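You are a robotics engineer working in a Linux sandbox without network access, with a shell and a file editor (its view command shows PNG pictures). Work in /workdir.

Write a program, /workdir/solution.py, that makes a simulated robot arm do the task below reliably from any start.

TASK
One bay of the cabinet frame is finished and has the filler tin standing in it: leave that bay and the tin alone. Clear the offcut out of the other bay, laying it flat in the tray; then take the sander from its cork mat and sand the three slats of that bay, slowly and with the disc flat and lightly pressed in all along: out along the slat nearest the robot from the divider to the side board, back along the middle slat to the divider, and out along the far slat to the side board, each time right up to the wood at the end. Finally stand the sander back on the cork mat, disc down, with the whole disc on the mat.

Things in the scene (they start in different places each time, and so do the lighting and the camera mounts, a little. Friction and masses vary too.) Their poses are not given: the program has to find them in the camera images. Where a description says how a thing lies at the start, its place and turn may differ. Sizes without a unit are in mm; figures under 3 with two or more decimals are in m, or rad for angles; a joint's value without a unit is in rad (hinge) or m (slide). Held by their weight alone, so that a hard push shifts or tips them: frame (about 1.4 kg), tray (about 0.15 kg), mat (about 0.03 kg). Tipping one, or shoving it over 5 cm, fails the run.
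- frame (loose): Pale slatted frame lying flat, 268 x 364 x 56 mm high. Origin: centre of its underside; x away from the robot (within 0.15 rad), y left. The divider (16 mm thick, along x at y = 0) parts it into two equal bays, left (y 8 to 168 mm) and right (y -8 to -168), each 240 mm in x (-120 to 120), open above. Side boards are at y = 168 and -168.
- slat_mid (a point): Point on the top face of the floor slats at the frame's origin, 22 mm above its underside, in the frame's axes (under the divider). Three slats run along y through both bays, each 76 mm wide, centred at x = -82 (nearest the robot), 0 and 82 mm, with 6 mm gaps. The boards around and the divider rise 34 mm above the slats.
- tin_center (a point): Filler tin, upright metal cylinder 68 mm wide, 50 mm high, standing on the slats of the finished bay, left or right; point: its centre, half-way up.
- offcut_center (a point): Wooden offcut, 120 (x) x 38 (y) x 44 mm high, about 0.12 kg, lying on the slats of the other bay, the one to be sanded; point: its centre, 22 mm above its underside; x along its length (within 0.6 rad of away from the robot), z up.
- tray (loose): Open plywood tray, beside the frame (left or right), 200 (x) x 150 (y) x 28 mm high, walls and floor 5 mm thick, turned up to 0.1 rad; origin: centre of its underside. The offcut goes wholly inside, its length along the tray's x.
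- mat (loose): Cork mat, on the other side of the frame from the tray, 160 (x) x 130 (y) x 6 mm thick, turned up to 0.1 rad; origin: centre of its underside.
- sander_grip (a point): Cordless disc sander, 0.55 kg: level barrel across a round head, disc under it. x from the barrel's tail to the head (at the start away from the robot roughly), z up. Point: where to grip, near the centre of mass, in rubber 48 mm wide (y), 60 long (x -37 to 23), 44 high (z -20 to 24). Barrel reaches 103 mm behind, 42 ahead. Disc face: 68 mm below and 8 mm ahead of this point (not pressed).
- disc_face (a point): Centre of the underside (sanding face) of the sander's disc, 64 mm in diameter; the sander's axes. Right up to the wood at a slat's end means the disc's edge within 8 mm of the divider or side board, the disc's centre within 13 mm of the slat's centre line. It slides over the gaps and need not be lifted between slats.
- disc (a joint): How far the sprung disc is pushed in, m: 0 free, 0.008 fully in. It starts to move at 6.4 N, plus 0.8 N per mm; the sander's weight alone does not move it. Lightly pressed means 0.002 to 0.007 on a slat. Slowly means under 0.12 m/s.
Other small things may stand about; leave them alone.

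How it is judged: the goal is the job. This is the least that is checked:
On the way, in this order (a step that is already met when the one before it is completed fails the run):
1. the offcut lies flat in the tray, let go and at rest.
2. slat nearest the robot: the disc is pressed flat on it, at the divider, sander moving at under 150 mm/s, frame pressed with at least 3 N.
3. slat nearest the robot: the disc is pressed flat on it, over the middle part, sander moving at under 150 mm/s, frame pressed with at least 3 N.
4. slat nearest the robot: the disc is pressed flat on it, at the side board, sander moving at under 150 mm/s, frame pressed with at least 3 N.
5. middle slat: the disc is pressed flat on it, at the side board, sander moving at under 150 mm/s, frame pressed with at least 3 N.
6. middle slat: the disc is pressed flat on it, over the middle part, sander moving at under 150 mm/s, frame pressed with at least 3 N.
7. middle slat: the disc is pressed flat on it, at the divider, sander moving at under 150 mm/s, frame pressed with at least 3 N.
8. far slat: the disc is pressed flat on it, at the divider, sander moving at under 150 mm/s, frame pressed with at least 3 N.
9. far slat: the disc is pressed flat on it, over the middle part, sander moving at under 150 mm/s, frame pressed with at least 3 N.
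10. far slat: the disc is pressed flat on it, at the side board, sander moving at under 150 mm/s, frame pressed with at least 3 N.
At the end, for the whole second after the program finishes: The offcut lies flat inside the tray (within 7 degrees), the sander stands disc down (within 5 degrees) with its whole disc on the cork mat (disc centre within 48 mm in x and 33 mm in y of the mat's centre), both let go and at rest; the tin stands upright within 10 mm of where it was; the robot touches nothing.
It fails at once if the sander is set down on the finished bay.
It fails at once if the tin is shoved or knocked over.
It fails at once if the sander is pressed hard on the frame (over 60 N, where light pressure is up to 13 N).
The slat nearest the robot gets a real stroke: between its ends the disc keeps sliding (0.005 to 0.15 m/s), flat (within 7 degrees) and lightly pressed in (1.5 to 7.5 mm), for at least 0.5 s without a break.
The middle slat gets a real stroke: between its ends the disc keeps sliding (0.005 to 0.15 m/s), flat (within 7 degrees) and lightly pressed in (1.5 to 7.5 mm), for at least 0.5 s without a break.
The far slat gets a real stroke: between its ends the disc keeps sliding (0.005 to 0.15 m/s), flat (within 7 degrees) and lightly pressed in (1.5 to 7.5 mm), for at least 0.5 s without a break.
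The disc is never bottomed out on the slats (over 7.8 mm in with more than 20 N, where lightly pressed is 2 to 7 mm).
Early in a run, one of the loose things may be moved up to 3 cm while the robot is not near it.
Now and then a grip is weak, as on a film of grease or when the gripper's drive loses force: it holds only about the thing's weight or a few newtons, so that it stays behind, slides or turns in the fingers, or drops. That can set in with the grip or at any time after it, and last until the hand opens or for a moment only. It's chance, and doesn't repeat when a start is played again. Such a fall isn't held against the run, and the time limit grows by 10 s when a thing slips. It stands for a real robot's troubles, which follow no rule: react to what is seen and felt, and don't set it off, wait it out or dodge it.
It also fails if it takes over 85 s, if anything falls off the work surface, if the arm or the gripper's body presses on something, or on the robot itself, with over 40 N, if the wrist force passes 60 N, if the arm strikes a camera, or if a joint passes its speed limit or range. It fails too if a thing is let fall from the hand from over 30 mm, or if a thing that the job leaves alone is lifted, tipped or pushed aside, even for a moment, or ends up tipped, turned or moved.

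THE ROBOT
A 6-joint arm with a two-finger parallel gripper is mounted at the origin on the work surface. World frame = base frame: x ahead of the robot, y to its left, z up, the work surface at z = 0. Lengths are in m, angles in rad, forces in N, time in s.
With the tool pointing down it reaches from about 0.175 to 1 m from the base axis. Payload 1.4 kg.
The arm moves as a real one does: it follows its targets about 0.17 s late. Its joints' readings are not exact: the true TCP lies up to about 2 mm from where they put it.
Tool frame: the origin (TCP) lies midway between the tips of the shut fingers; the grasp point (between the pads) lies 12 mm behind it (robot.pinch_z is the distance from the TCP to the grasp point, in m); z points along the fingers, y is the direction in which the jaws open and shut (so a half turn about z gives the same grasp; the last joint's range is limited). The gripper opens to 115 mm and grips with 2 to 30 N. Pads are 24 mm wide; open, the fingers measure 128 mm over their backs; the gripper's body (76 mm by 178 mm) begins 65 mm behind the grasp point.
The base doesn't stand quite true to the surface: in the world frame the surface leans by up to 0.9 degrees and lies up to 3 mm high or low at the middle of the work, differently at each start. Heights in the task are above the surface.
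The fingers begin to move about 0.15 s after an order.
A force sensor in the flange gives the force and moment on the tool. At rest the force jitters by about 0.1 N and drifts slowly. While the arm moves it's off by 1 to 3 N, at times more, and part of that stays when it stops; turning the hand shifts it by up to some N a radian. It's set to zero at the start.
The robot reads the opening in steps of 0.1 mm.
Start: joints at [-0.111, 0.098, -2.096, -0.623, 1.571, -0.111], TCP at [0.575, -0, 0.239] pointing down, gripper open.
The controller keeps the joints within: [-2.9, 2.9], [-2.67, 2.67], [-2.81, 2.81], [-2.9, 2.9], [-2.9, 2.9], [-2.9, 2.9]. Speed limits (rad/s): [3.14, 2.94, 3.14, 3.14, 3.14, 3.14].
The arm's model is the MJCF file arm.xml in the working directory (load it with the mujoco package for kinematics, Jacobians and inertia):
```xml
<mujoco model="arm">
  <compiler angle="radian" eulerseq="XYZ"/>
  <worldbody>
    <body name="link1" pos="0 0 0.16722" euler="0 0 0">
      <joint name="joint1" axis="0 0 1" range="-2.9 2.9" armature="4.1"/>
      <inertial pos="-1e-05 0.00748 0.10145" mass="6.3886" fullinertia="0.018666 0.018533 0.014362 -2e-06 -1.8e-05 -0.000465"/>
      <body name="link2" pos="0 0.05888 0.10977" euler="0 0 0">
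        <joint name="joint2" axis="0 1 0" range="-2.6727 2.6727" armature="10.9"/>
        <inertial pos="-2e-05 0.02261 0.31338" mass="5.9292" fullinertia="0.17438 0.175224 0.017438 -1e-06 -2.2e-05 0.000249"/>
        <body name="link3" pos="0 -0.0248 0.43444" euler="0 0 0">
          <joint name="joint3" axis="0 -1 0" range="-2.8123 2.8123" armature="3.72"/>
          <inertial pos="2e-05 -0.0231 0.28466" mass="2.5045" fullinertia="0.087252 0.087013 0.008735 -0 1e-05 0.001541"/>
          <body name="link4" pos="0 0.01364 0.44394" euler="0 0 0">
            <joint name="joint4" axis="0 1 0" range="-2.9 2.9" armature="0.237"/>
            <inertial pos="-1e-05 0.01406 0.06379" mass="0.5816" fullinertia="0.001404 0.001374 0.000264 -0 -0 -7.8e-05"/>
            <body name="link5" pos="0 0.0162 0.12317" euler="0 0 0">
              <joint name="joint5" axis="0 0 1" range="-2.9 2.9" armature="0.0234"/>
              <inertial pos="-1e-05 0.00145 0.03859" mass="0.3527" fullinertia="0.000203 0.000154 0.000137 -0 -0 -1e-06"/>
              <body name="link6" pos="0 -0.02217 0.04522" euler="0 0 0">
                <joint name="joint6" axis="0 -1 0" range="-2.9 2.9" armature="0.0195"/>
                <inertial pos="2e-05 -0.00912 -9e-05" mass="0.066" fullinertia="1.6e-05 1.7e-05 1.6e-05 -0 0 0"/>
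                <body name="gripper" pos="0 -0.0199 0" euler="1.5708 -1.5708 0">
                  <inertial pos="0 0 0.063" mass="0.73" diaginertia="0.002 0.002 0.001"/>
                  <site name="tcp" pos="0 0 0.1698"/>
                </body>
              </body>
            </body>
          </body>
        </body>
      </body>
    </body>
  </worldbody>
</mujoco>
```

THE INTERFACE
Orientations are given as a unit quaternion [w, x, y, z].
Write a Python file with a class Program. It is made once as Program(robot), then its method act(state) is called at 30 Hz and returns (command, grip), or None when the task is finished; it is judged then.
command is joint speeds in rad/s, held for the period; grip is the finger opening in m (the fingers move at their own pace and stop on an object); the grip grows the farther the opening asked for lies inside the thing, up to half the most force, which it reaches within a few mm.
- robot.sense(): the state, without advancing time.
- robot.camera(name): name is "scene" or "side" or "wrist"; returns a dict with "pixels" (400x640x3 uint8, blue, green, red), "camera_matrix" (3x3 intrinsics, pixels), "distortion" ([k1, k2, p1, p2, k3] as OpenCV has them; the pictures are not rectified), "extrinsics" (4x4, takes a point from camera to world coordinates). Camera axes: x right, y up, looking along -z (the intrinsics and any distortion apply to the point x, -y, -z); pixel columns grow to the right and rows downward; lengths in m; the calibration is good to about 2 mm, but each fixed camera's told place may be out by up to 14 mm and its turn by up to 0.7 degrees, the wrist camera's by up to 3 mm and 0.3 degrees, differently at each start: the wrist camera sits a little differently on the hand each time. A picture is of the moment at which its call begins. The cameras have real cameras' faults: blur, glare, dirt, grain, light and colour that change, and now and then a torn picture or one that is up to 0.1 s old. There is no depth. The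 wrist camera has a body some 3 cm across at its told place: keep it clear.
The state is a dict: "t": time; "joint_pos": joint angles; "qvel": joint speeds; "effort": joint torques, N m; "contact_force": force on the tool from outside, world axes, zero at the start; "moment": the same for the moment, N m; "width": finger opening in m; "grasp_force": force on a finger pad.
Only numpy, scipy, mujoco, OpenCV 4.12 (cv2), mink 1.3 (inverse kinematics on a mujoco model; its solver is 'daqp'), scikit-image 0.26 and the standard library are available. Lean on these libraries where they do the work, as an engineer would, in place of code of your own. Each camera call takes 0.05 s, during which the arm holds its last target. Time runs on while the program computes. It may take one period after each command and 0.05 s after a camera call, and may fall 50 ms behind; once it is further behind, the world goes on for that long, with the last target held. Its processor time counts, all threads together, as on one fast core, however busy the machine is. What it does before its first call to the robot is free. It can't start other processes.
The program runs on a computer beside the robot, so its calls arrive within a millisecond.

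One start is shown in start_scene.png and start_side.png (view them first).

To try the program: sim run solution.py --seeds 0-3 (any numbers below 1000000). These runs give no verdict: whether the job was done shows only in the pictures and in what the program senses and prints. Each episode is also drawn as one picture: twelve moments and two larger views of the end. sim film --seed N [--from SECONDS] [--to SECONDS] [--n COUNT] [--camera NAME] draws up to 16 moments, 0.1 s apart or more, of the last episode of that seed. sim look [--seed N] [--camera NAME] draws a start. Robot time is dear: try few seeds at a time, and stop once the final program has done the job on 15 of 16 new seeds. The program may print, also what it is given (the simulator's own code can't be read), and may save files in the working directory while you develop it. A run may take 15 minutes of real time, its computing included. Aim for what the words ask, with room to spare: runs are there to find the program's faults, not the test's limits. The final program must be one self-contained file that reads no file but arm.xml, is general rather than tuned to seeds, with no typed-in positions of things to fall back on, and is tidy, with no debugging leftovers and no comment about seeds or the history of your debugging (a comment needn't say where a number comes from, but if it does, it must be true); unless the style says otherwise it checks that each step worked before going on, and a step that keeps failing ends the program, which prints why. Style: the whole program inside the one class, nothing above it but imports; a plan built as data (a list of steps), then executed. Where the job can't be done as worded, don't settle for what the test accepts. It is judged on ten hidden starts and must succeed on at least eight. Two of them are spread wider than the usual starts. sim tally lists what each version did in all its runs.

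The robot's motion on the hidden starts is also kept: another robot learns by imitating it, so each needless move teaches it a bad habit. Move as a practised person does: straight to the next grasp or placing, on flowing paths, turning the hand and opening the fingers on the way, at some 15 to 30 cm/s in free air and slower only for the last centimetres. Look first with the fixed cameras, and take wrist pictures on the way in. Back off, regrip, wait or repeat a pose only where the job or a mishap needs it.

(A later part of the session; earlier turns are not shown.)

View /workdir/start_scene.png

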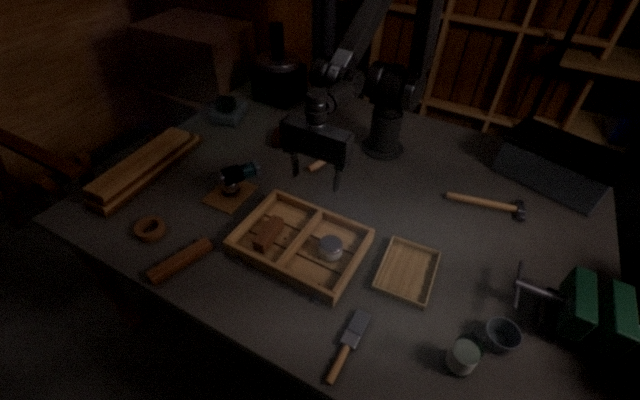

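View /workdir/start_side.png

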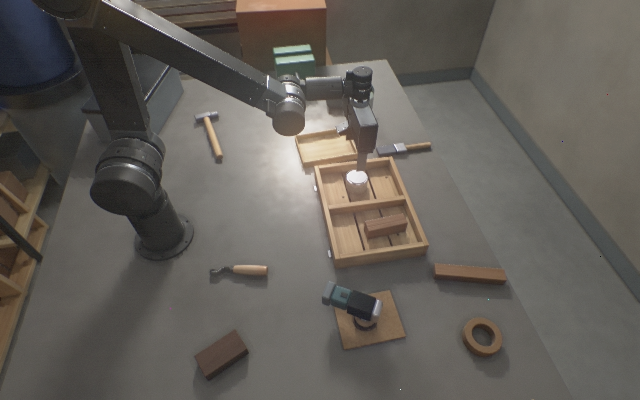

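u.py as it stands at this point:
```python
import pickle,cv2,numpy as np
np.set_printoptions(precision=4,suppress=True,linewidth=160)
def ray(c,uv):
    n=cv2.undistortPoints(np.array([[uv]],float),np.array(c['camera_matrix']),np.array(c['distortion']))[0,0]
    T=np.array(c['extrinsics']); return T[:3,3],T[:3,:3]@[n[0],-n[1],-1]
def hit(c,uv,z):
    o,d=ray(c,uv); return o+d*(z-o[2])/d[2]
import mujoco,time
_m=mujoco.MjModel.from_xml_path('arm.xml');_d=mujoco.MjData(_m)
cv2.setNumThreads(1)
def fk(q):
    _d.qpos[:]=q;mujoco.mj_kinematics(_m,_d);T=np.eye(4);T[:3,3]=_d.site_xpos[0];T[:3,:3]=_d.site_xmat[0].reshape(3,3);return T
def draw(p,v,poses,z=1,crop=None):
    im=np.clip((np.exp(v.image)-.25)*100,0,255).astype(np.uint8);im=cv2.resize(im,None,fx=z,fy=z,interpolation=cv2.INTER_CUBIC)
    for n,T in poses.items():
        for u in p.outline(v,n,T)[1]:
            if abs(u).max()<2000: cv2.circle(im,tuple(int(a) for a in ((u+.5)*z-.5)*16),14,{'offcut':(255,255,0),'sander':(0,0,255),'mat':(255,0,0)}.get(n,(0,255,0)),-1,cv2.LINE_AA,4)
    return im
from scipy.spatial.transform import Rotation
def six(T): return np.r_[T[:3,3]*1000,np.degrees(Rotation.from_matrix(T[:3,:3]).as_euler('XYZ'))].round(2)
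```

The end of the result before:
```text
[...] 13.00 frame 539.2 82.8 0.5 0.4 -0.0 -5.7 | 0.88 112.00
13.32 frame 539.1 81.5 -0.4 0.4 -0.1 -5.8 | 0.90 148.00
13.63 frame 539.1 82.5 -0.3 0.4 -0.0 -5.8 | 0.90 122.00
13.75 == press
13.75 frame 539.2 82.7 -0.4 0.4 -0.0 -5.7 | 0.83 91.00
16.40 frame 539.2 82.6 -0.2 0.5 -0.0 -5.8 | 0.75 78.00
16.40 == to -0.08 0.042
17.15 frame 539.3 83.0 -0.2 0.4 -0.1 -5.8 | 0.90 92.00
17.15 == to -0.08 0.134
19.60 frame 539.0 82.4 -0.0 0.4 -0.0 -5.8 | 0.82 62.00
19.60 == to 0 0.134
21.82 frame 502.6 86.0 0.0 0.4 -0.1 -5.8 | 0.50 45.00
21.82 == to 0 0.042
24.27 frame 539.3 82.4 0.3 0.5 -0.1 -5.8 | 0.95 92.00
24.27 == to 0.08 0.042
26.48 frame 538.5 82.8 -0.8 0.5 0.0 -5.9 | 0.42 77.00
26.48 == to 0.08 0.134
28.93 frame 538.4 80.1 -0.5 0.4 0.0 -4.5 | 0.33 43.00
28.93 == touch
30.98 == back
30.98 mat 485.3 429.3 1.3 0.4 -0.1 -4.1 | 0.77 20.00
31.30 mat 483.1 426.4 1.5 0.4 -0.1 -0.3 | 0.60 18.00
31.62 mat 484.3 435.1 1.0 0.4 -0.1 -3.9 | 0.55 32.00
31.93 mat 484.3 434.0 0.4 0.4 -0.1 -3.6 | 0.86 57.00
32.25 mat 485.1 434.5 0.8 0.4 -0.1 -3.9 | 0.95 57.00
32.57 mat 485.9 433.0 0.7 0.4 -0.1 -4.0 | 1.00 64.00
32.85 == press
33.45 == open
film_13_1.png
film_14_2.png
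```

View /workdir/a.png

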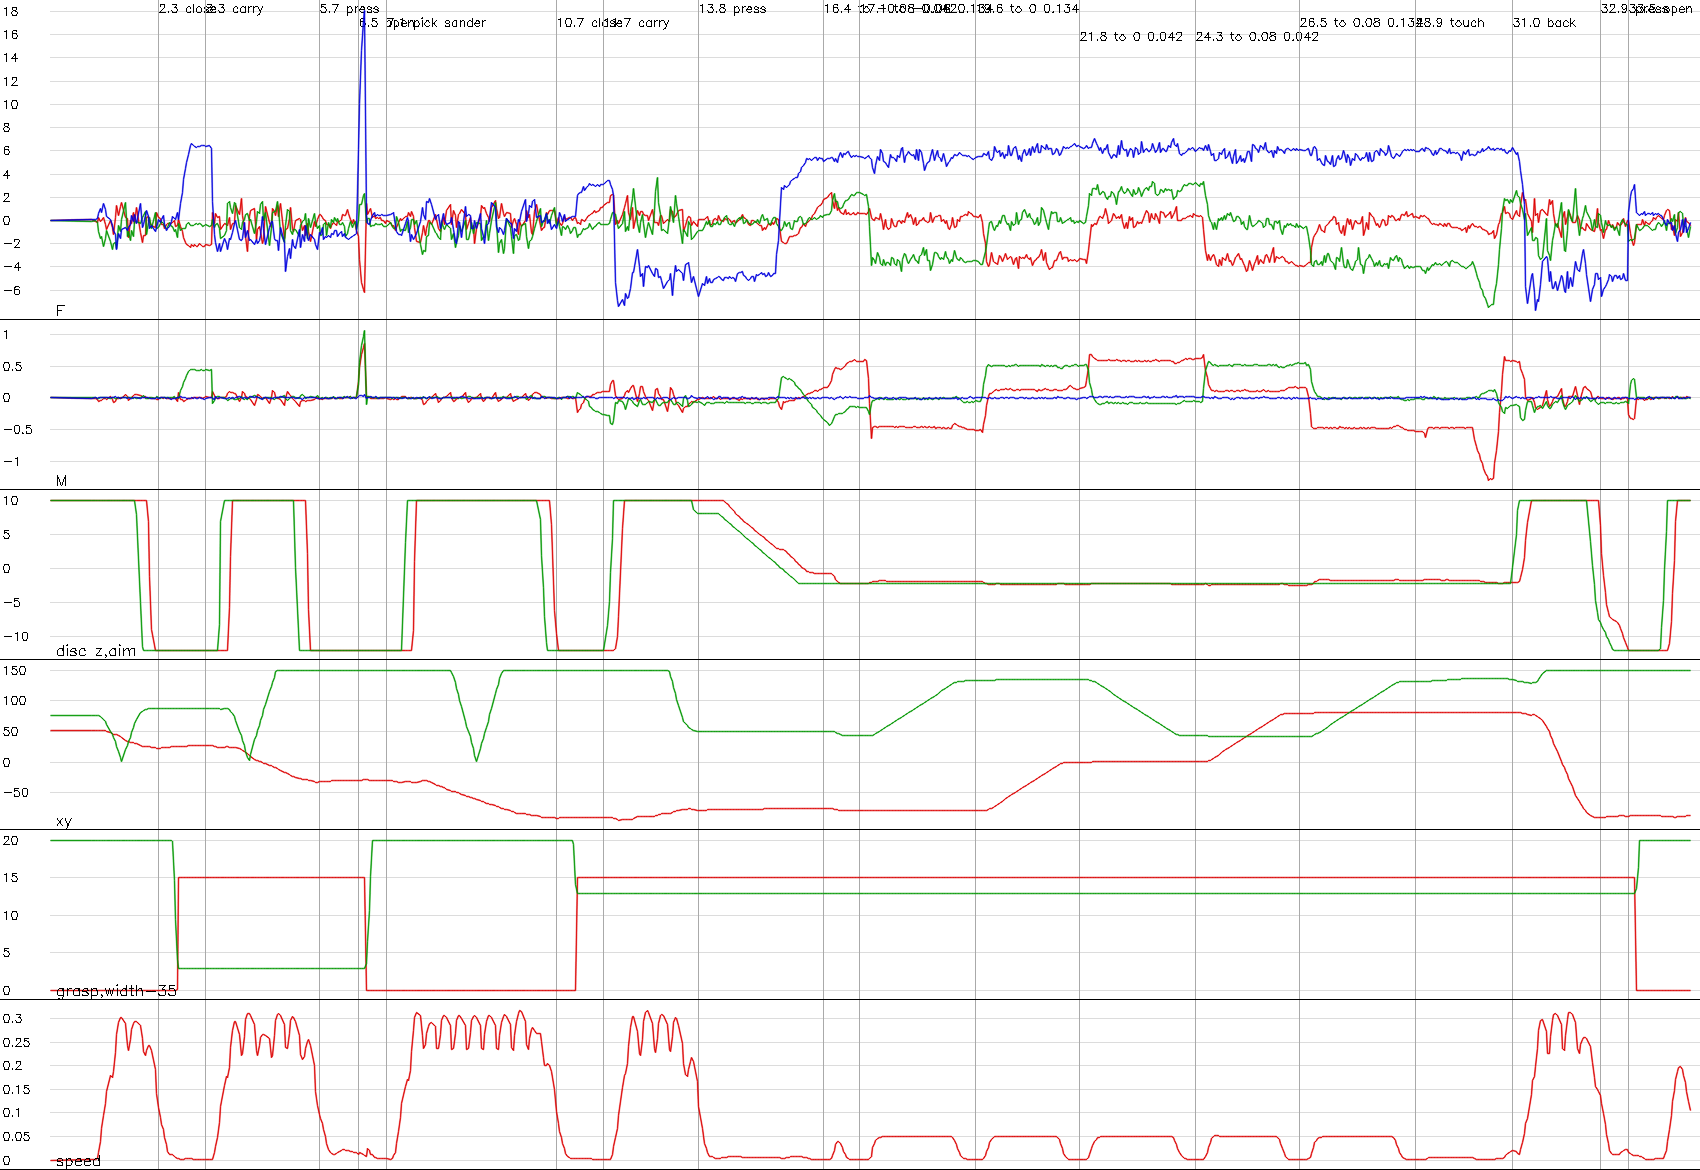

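```bash
cd /workdir; python3 - <<'E'
from u import *
log,pics,txt=pickle.load(open('data/r2.pkl','rb'))
disc=lambda l,k:(np.linalg.inv(l['frame'])@l[k]@l['in_hand']@[.008,0,-.068,1])[:3]*1000-[0,0,22]
for i,l in enumerate(log):
    if 15.3<l['t']<16.3 or (29.8<l['t']<30.9 and i%2): print(round(l['t'],2),disc(l,'aim').round(1),disc(l,'hand').round(1),l['contact_force'].round(1),l['moment'].round(2))
P=[]
for t in (1.52,2.15,4.88,5.52,7.45,10.3,11.73,13.32,16.4,21.82,26.48,28.93):
    p=min(pics,key=lambda p:abs(p[1]['t']-t));P.append(p[2]['pixels'])
cv2.imwrite('a.png',np.vstack([np.hstack(P[i:i+3]) for i in (0,3,6,9)]))
E
```

View /workdir/a.png

View /workdir/pics/film_14_2.png

```text
15.33 [-78.   49.5   1. ] [-76.4  49.9   3.3] [-0.4  0.2 -4.6] [-0.01 -0.07  0.  ]
15.37 [-78.   49.5   0.8] [-76.4  49.9   3.1] [-0.   0.2 -4.5] [-0.   -0.08 -0.  ]
15.4 [-78.   49.5   0.6] [-76.4  49.9   2.9] [ 0.2 -0.3 -2.9] [-0.03 -0.05  0.01]
15.43 [-78.   49.5   0.4] [-76.2  49.9   2.8] [ 0.1 -0.5 -1.7] [-0.07 -0.01  0.02]
15.47 [-78.   49.5   0.2] [-76.   50.    2.8] [-0.5 -0.8 -0.1] [-0.13  0.1   0.01]
15.5 [-78.   49.5  -0. ] [-75.8  50.    2.8] [-1.8 -0.8  2.8] [-0.18  0.33  0.  ]
15.53 [-78.   49.5  -0.2] [-75.7  50.1   2.7] [-1.9 -0.5  2.7] [-0.06  0.34  0.  ]
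15.57 [-78.   49.5  -0.4] [-75.7  50.1   2.6] [-2.  -0.1  3. ] [-0.08  0.32  0.01]
15.6 [-78.   49.5  -0.6] [-75.7  50.1   2.4] [-2.  -0.5  2.9] [-0.05  0.31 -0.01]
15.63 [-78.   49.5  -0.8] [-75.7  50.1   2.2] [-1.8 -0.3  2.9] [-0.05  0.29  0.01]
15.67 [-78.   49.5  -1. ] [-75.7  50.1   2. ] [-1.3 -0.2  3.1] [-0.04  0.31 -0.  ]
15.7 [-78.   49.5  -1.2] [-75.7  50.1   1.8] [-1.4 -0.7  3.4] [-0.04  0.29  0.01]
15.73 [-78.   49.5  -1.4] [-75.7  50.1   1.5] [-1.4 -0.7  3.6] [-0.05  0.27 -0.01]
15.77 [-78.   49.5  -1.6] [-75.7  50.1   1.3] [-1.3 -0.   3.7] [-0.03  0.24 -0.01]
15.8 [-78.   49.5  -1.8] [-75.8  50.1   1. ] [-1.3 -0.1  3.7] [-0.01  0.2   0.  ]
15.83 [-78.   49.5  -2. ] [-75.8  50.1   0.8] [-1.2 -0.1  3.7] [-0.    0.17 -0.  ]
15.87 [-78.   49.5  -2.2] [-75.8  50.1   0.6] [-1.1  0.3  4.1] [ 0.    0.14 -0.01]
15.9 [-78.   49.5  -2.2] [-75.8  50.1   0.4] [-0.6  0.4  4.2] [-0.01  0.13 -0.  ]
15.93 [-78.   49.5  -2.2] [-75.8  50.1   0.2] [-0.6  0.2  4.5] [0.01 0.1  0.01]
15.97 [-78.   49.5  -2.2] [-75.8  50.1  -0.1] [-0.3 -0.3  4.7] [0.02 0.06 0.01]
16.0 [-78.   49.5  -2.2] [-75.8  50.1  -0.3] [-0.5 -0.3  5. ] [ 0.05  0.03 -0.01]
16.03 [-78.   49.5  -2.2] [-75.9  50.1  -0.4] [-0.3 -0.2  5.3] [ 0.05 -0.01  0.01]
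16.07 [-78.   49.5  -2.2] [-75.9  50.1  -0.5] [-0.1  0.1  5.3] [ 0.07 -0.05 -0.01]
16.1 [-78.   49.5  -2.2] [-75.9  50.   -0.6] [0.  0.2 5.3] [ 0.07 -0.07  0.  ]
16.13 [-78.   49.5  -2.2] [-75.9  50.   -0.7] [0.2 0.1 5.2] [ 0.08 -0.11 -0.01]
16.17 [-78.   49.5  -2.2] [-75.9  50.   -0.7] [0.4 0.1 5.3] [ 0.09 -0.15  0.  ]
16.2 [-78.   49.5  -2.2] [-75.9  50.   -0.7] [0.6 0.3 5.4] [ 0.11 -0.16 -0.01]
16.23 [-78.   49.5  -2.2] [-76.   50.   -0.7] [1.  0.1 5.5] [ 0.11 -0.19 -0.  ]
16.27 [-78.   49.5  -2.2] [-76.   50.   -0.7] [1.1 0.1 5.2] [ 0.11 -0.22  0.01]
29.82 [ 80.  138.3  -2.2] [ 81.  134.9  -1.7] [-0.6 -3.6  5.8] [-0.47 -0.01 -0.  ]
29.88 [ 80.  138.7  -2.2] [ 81.  135.2  -1.7] [-0.7 -3.9  5.5] [-0.46 -0.01 -0.01]
29.95 [ 80.  139.   -2.2] [ 81.  135.5  -1.7] [-0.8 -4.   5.9] [-0.46 -0.01 -0.02]
30.02 [ 80.  139.3  -2.2] [ 81.  135.9  -1.7] [-1.  -4.1  5.9] [-0.47  0.   -0.02]
30.08 [ 80.  139.7  -2.2] [ 81.  136.2  -1.7] [-0.6 -3.9  5.6] [-0.47  0.   -0.01]
30.15 [ 80.  140.   -2.2] [ 81.  136.5  -1.7] [-0.2 -3.6  5.7] [-0.47 -0.    0.  ]
30.22 [ 80.  140.3  -2.2] [ 81.  136.7  -1.8] [-0.6 -4.5  5.7] [-0.76  0.02 -0.02]
30.28 [ 80.  140.7  -2.2] [ 81.  136.7  -1.9] [-0.5 -5.3  5.8] [-0.9   0.01 -0.02]
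30.35 [ 80.  141.   -2.2] [ 81.  136.7  -1.9] [-0.7 -6.1  6.2] [-1.03  0.06 -0.01]
30.42 [ 80.  140.3  -2.2] [ 81.  136.7  -2. ] [-0.9 -6.8  6.1] [-1.19  0.08 -0.  ]
30.48 [ 80.  139.   -2.2] [ 81.  136.8  -2.1] [-1.2 -7.5  6.3] [-1.3   0.11 -0.02]
30.55 [ 80.  137.7  -2.2] [ 81.  136.8  -2.1] [-1.1 -7.3  6.1] [-1.29  0.11 -0.02]
30.62 [ 80.  136.3  -2.2] [ 81.  136.7  -2.1] [-1.6 -6.3  6.1] [-1.04  0.14 -0.02]
30.68 [ 80.  135.   -2.2] [ 80.9 136.7  -2.2] [-0.3 -3.8  6.2] [-0.53 -0.08 -0.03]
30.75 [ 80.  133.7  -2.2] [ 80.9 136.6  -2.3] [ 0.6 -0.7  6.2] [ 0.09 -0.16 -0.05]
30.82 [ 80.  132.3  -2.2] [ 80.9 136.5  -2.2] [1.2 1.9 6.1] [ 0.65 -0.24 -0.01]
30.88 [ 80.  131.   -2.2] [ 80.8 135.7  -2.1] [0.7 1.8 5.7] [ 0.59 -0.17  0.  ]
```

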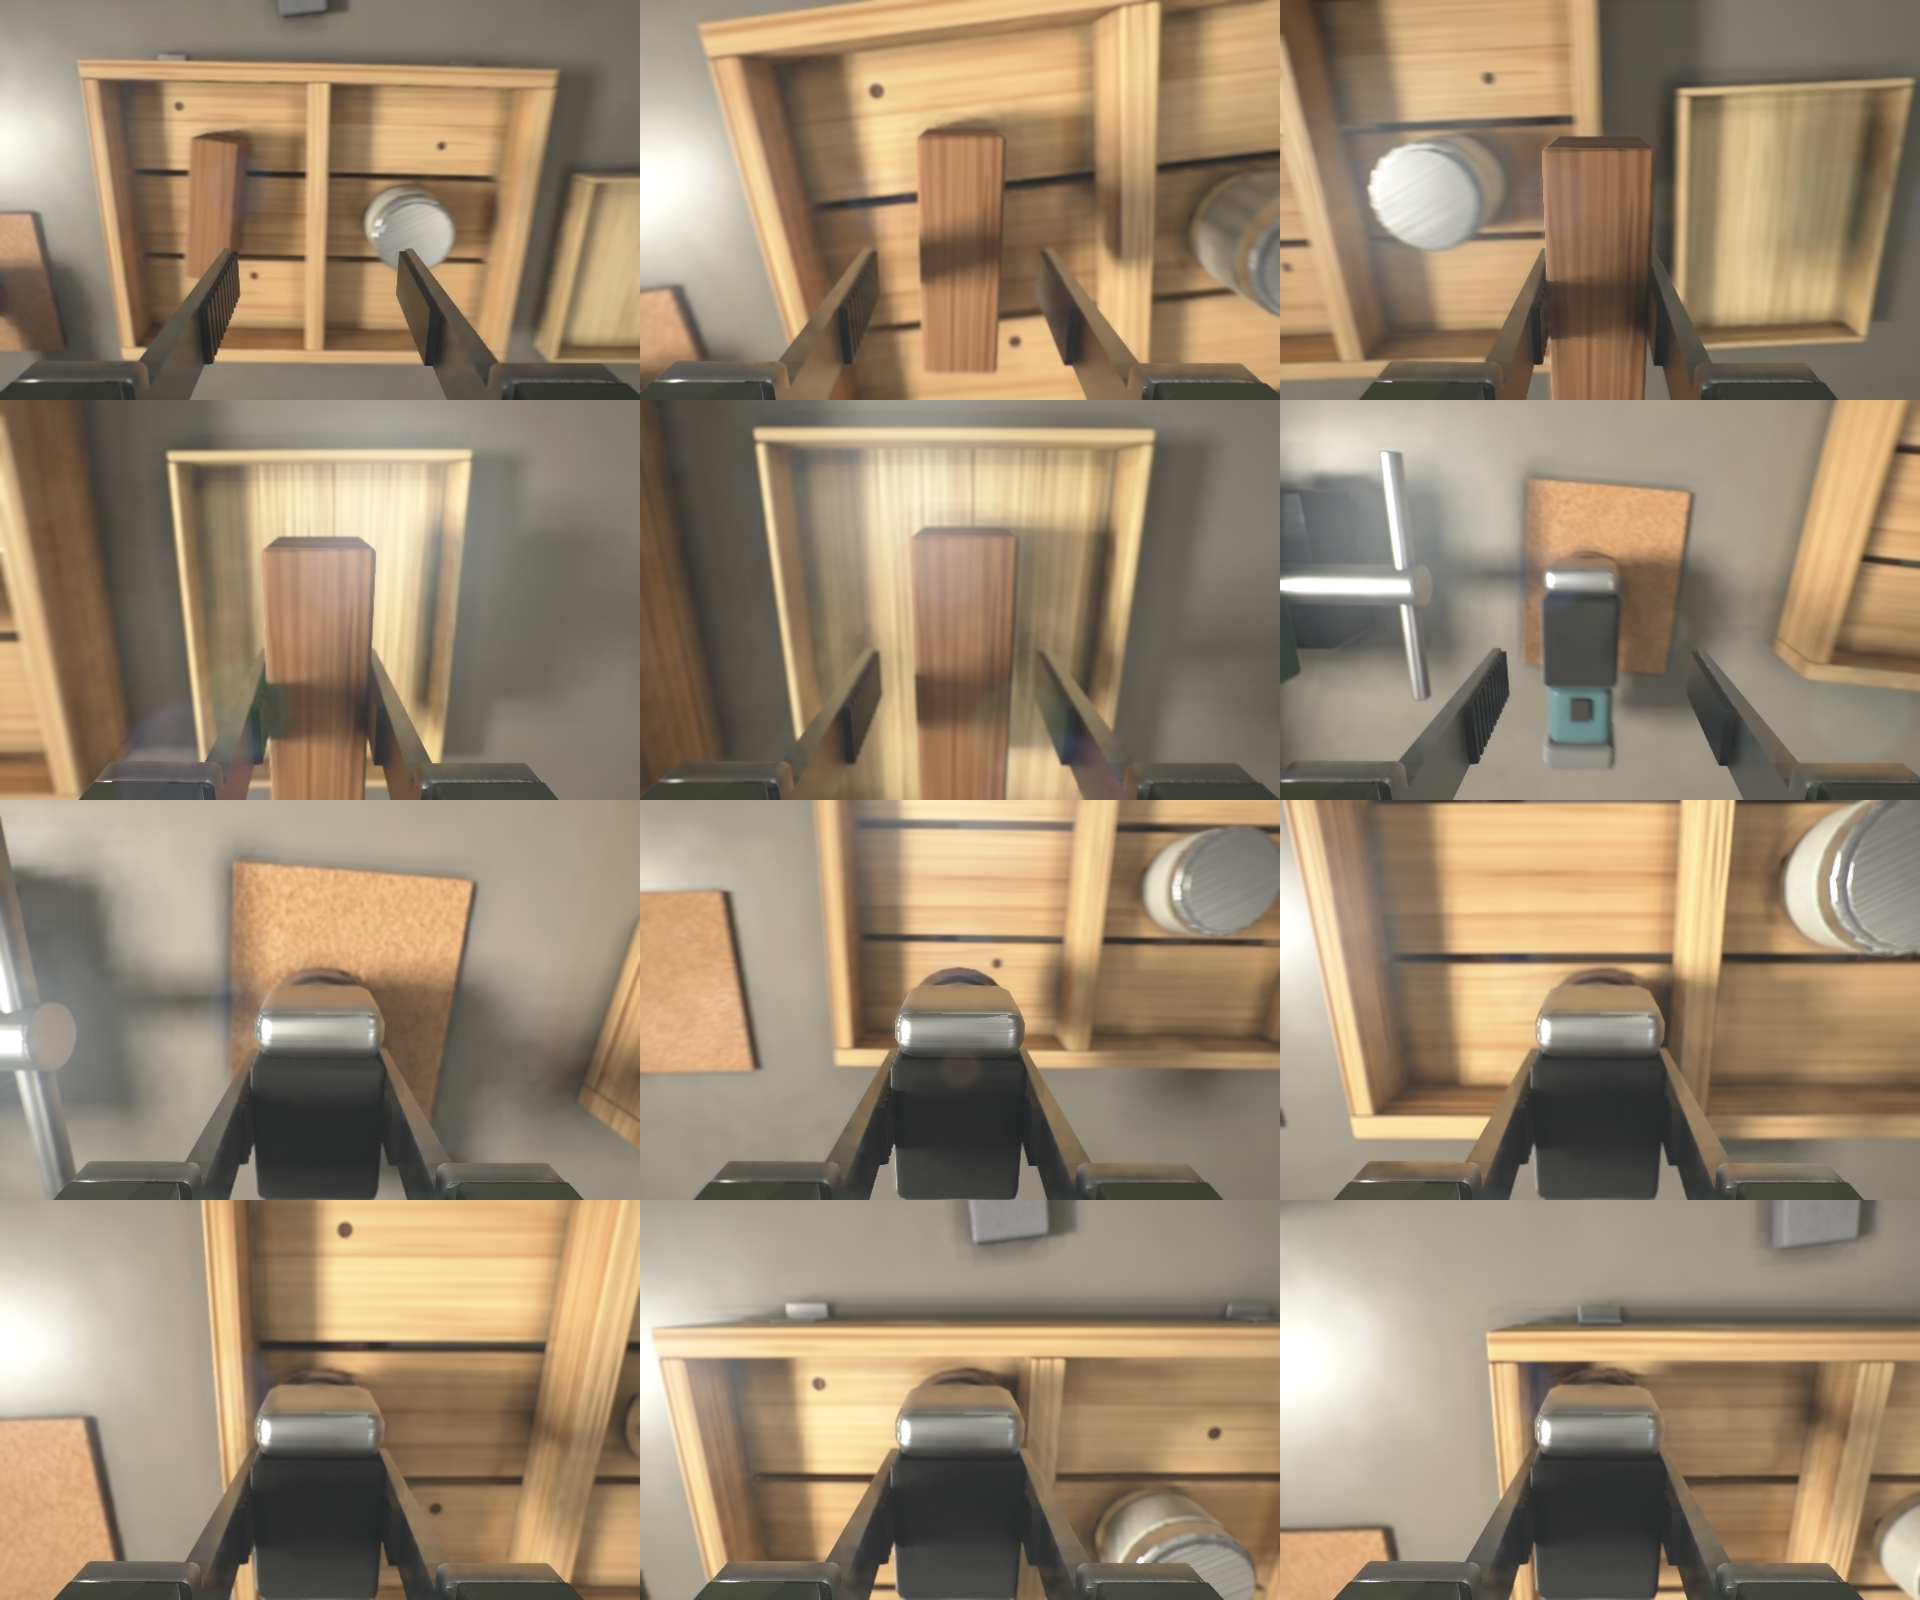

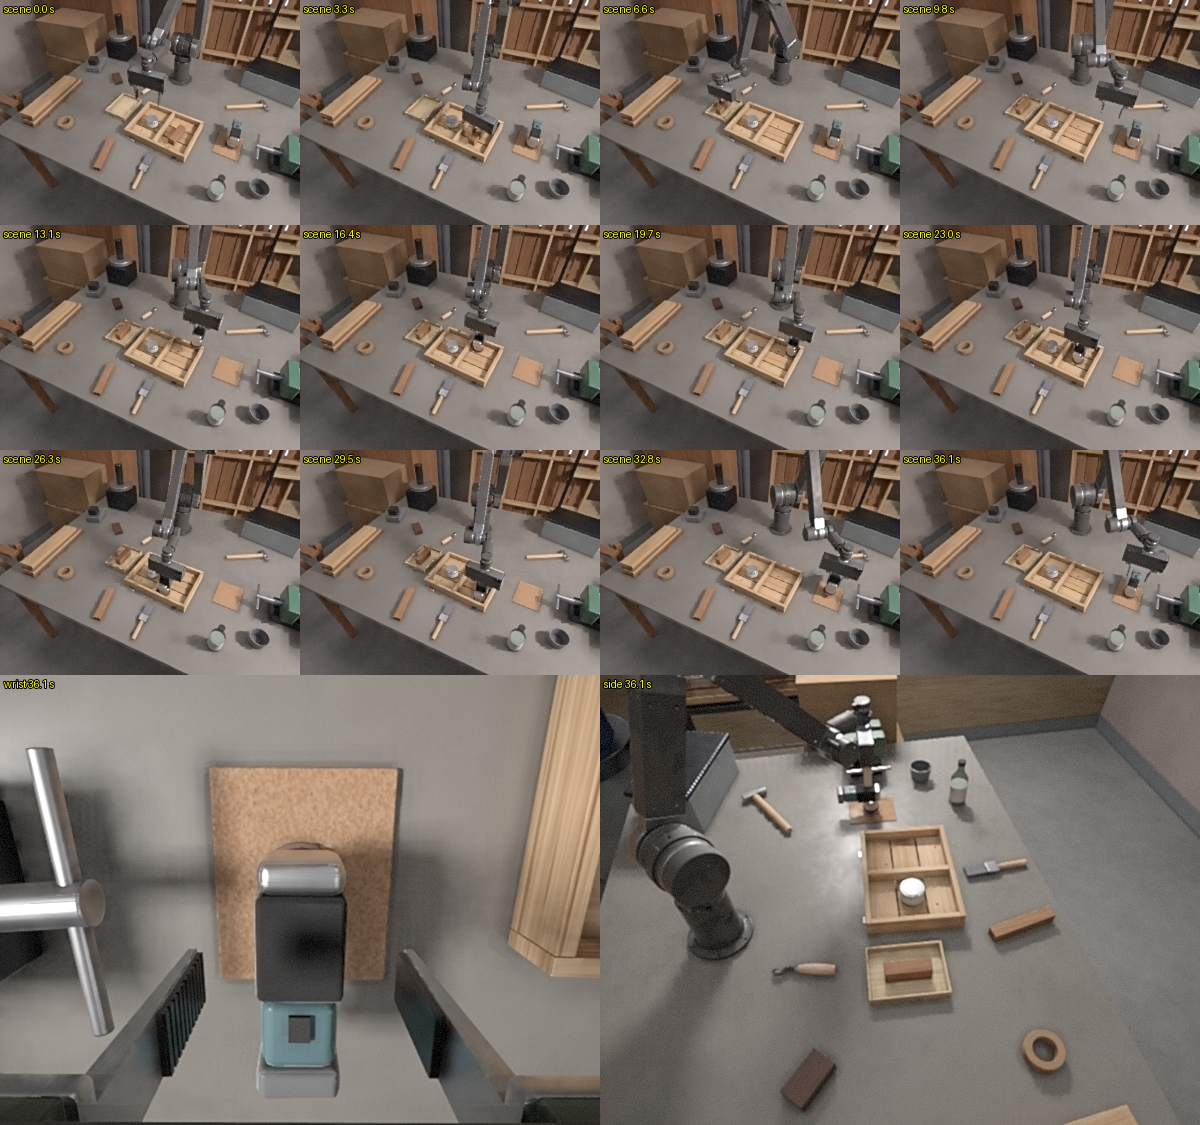

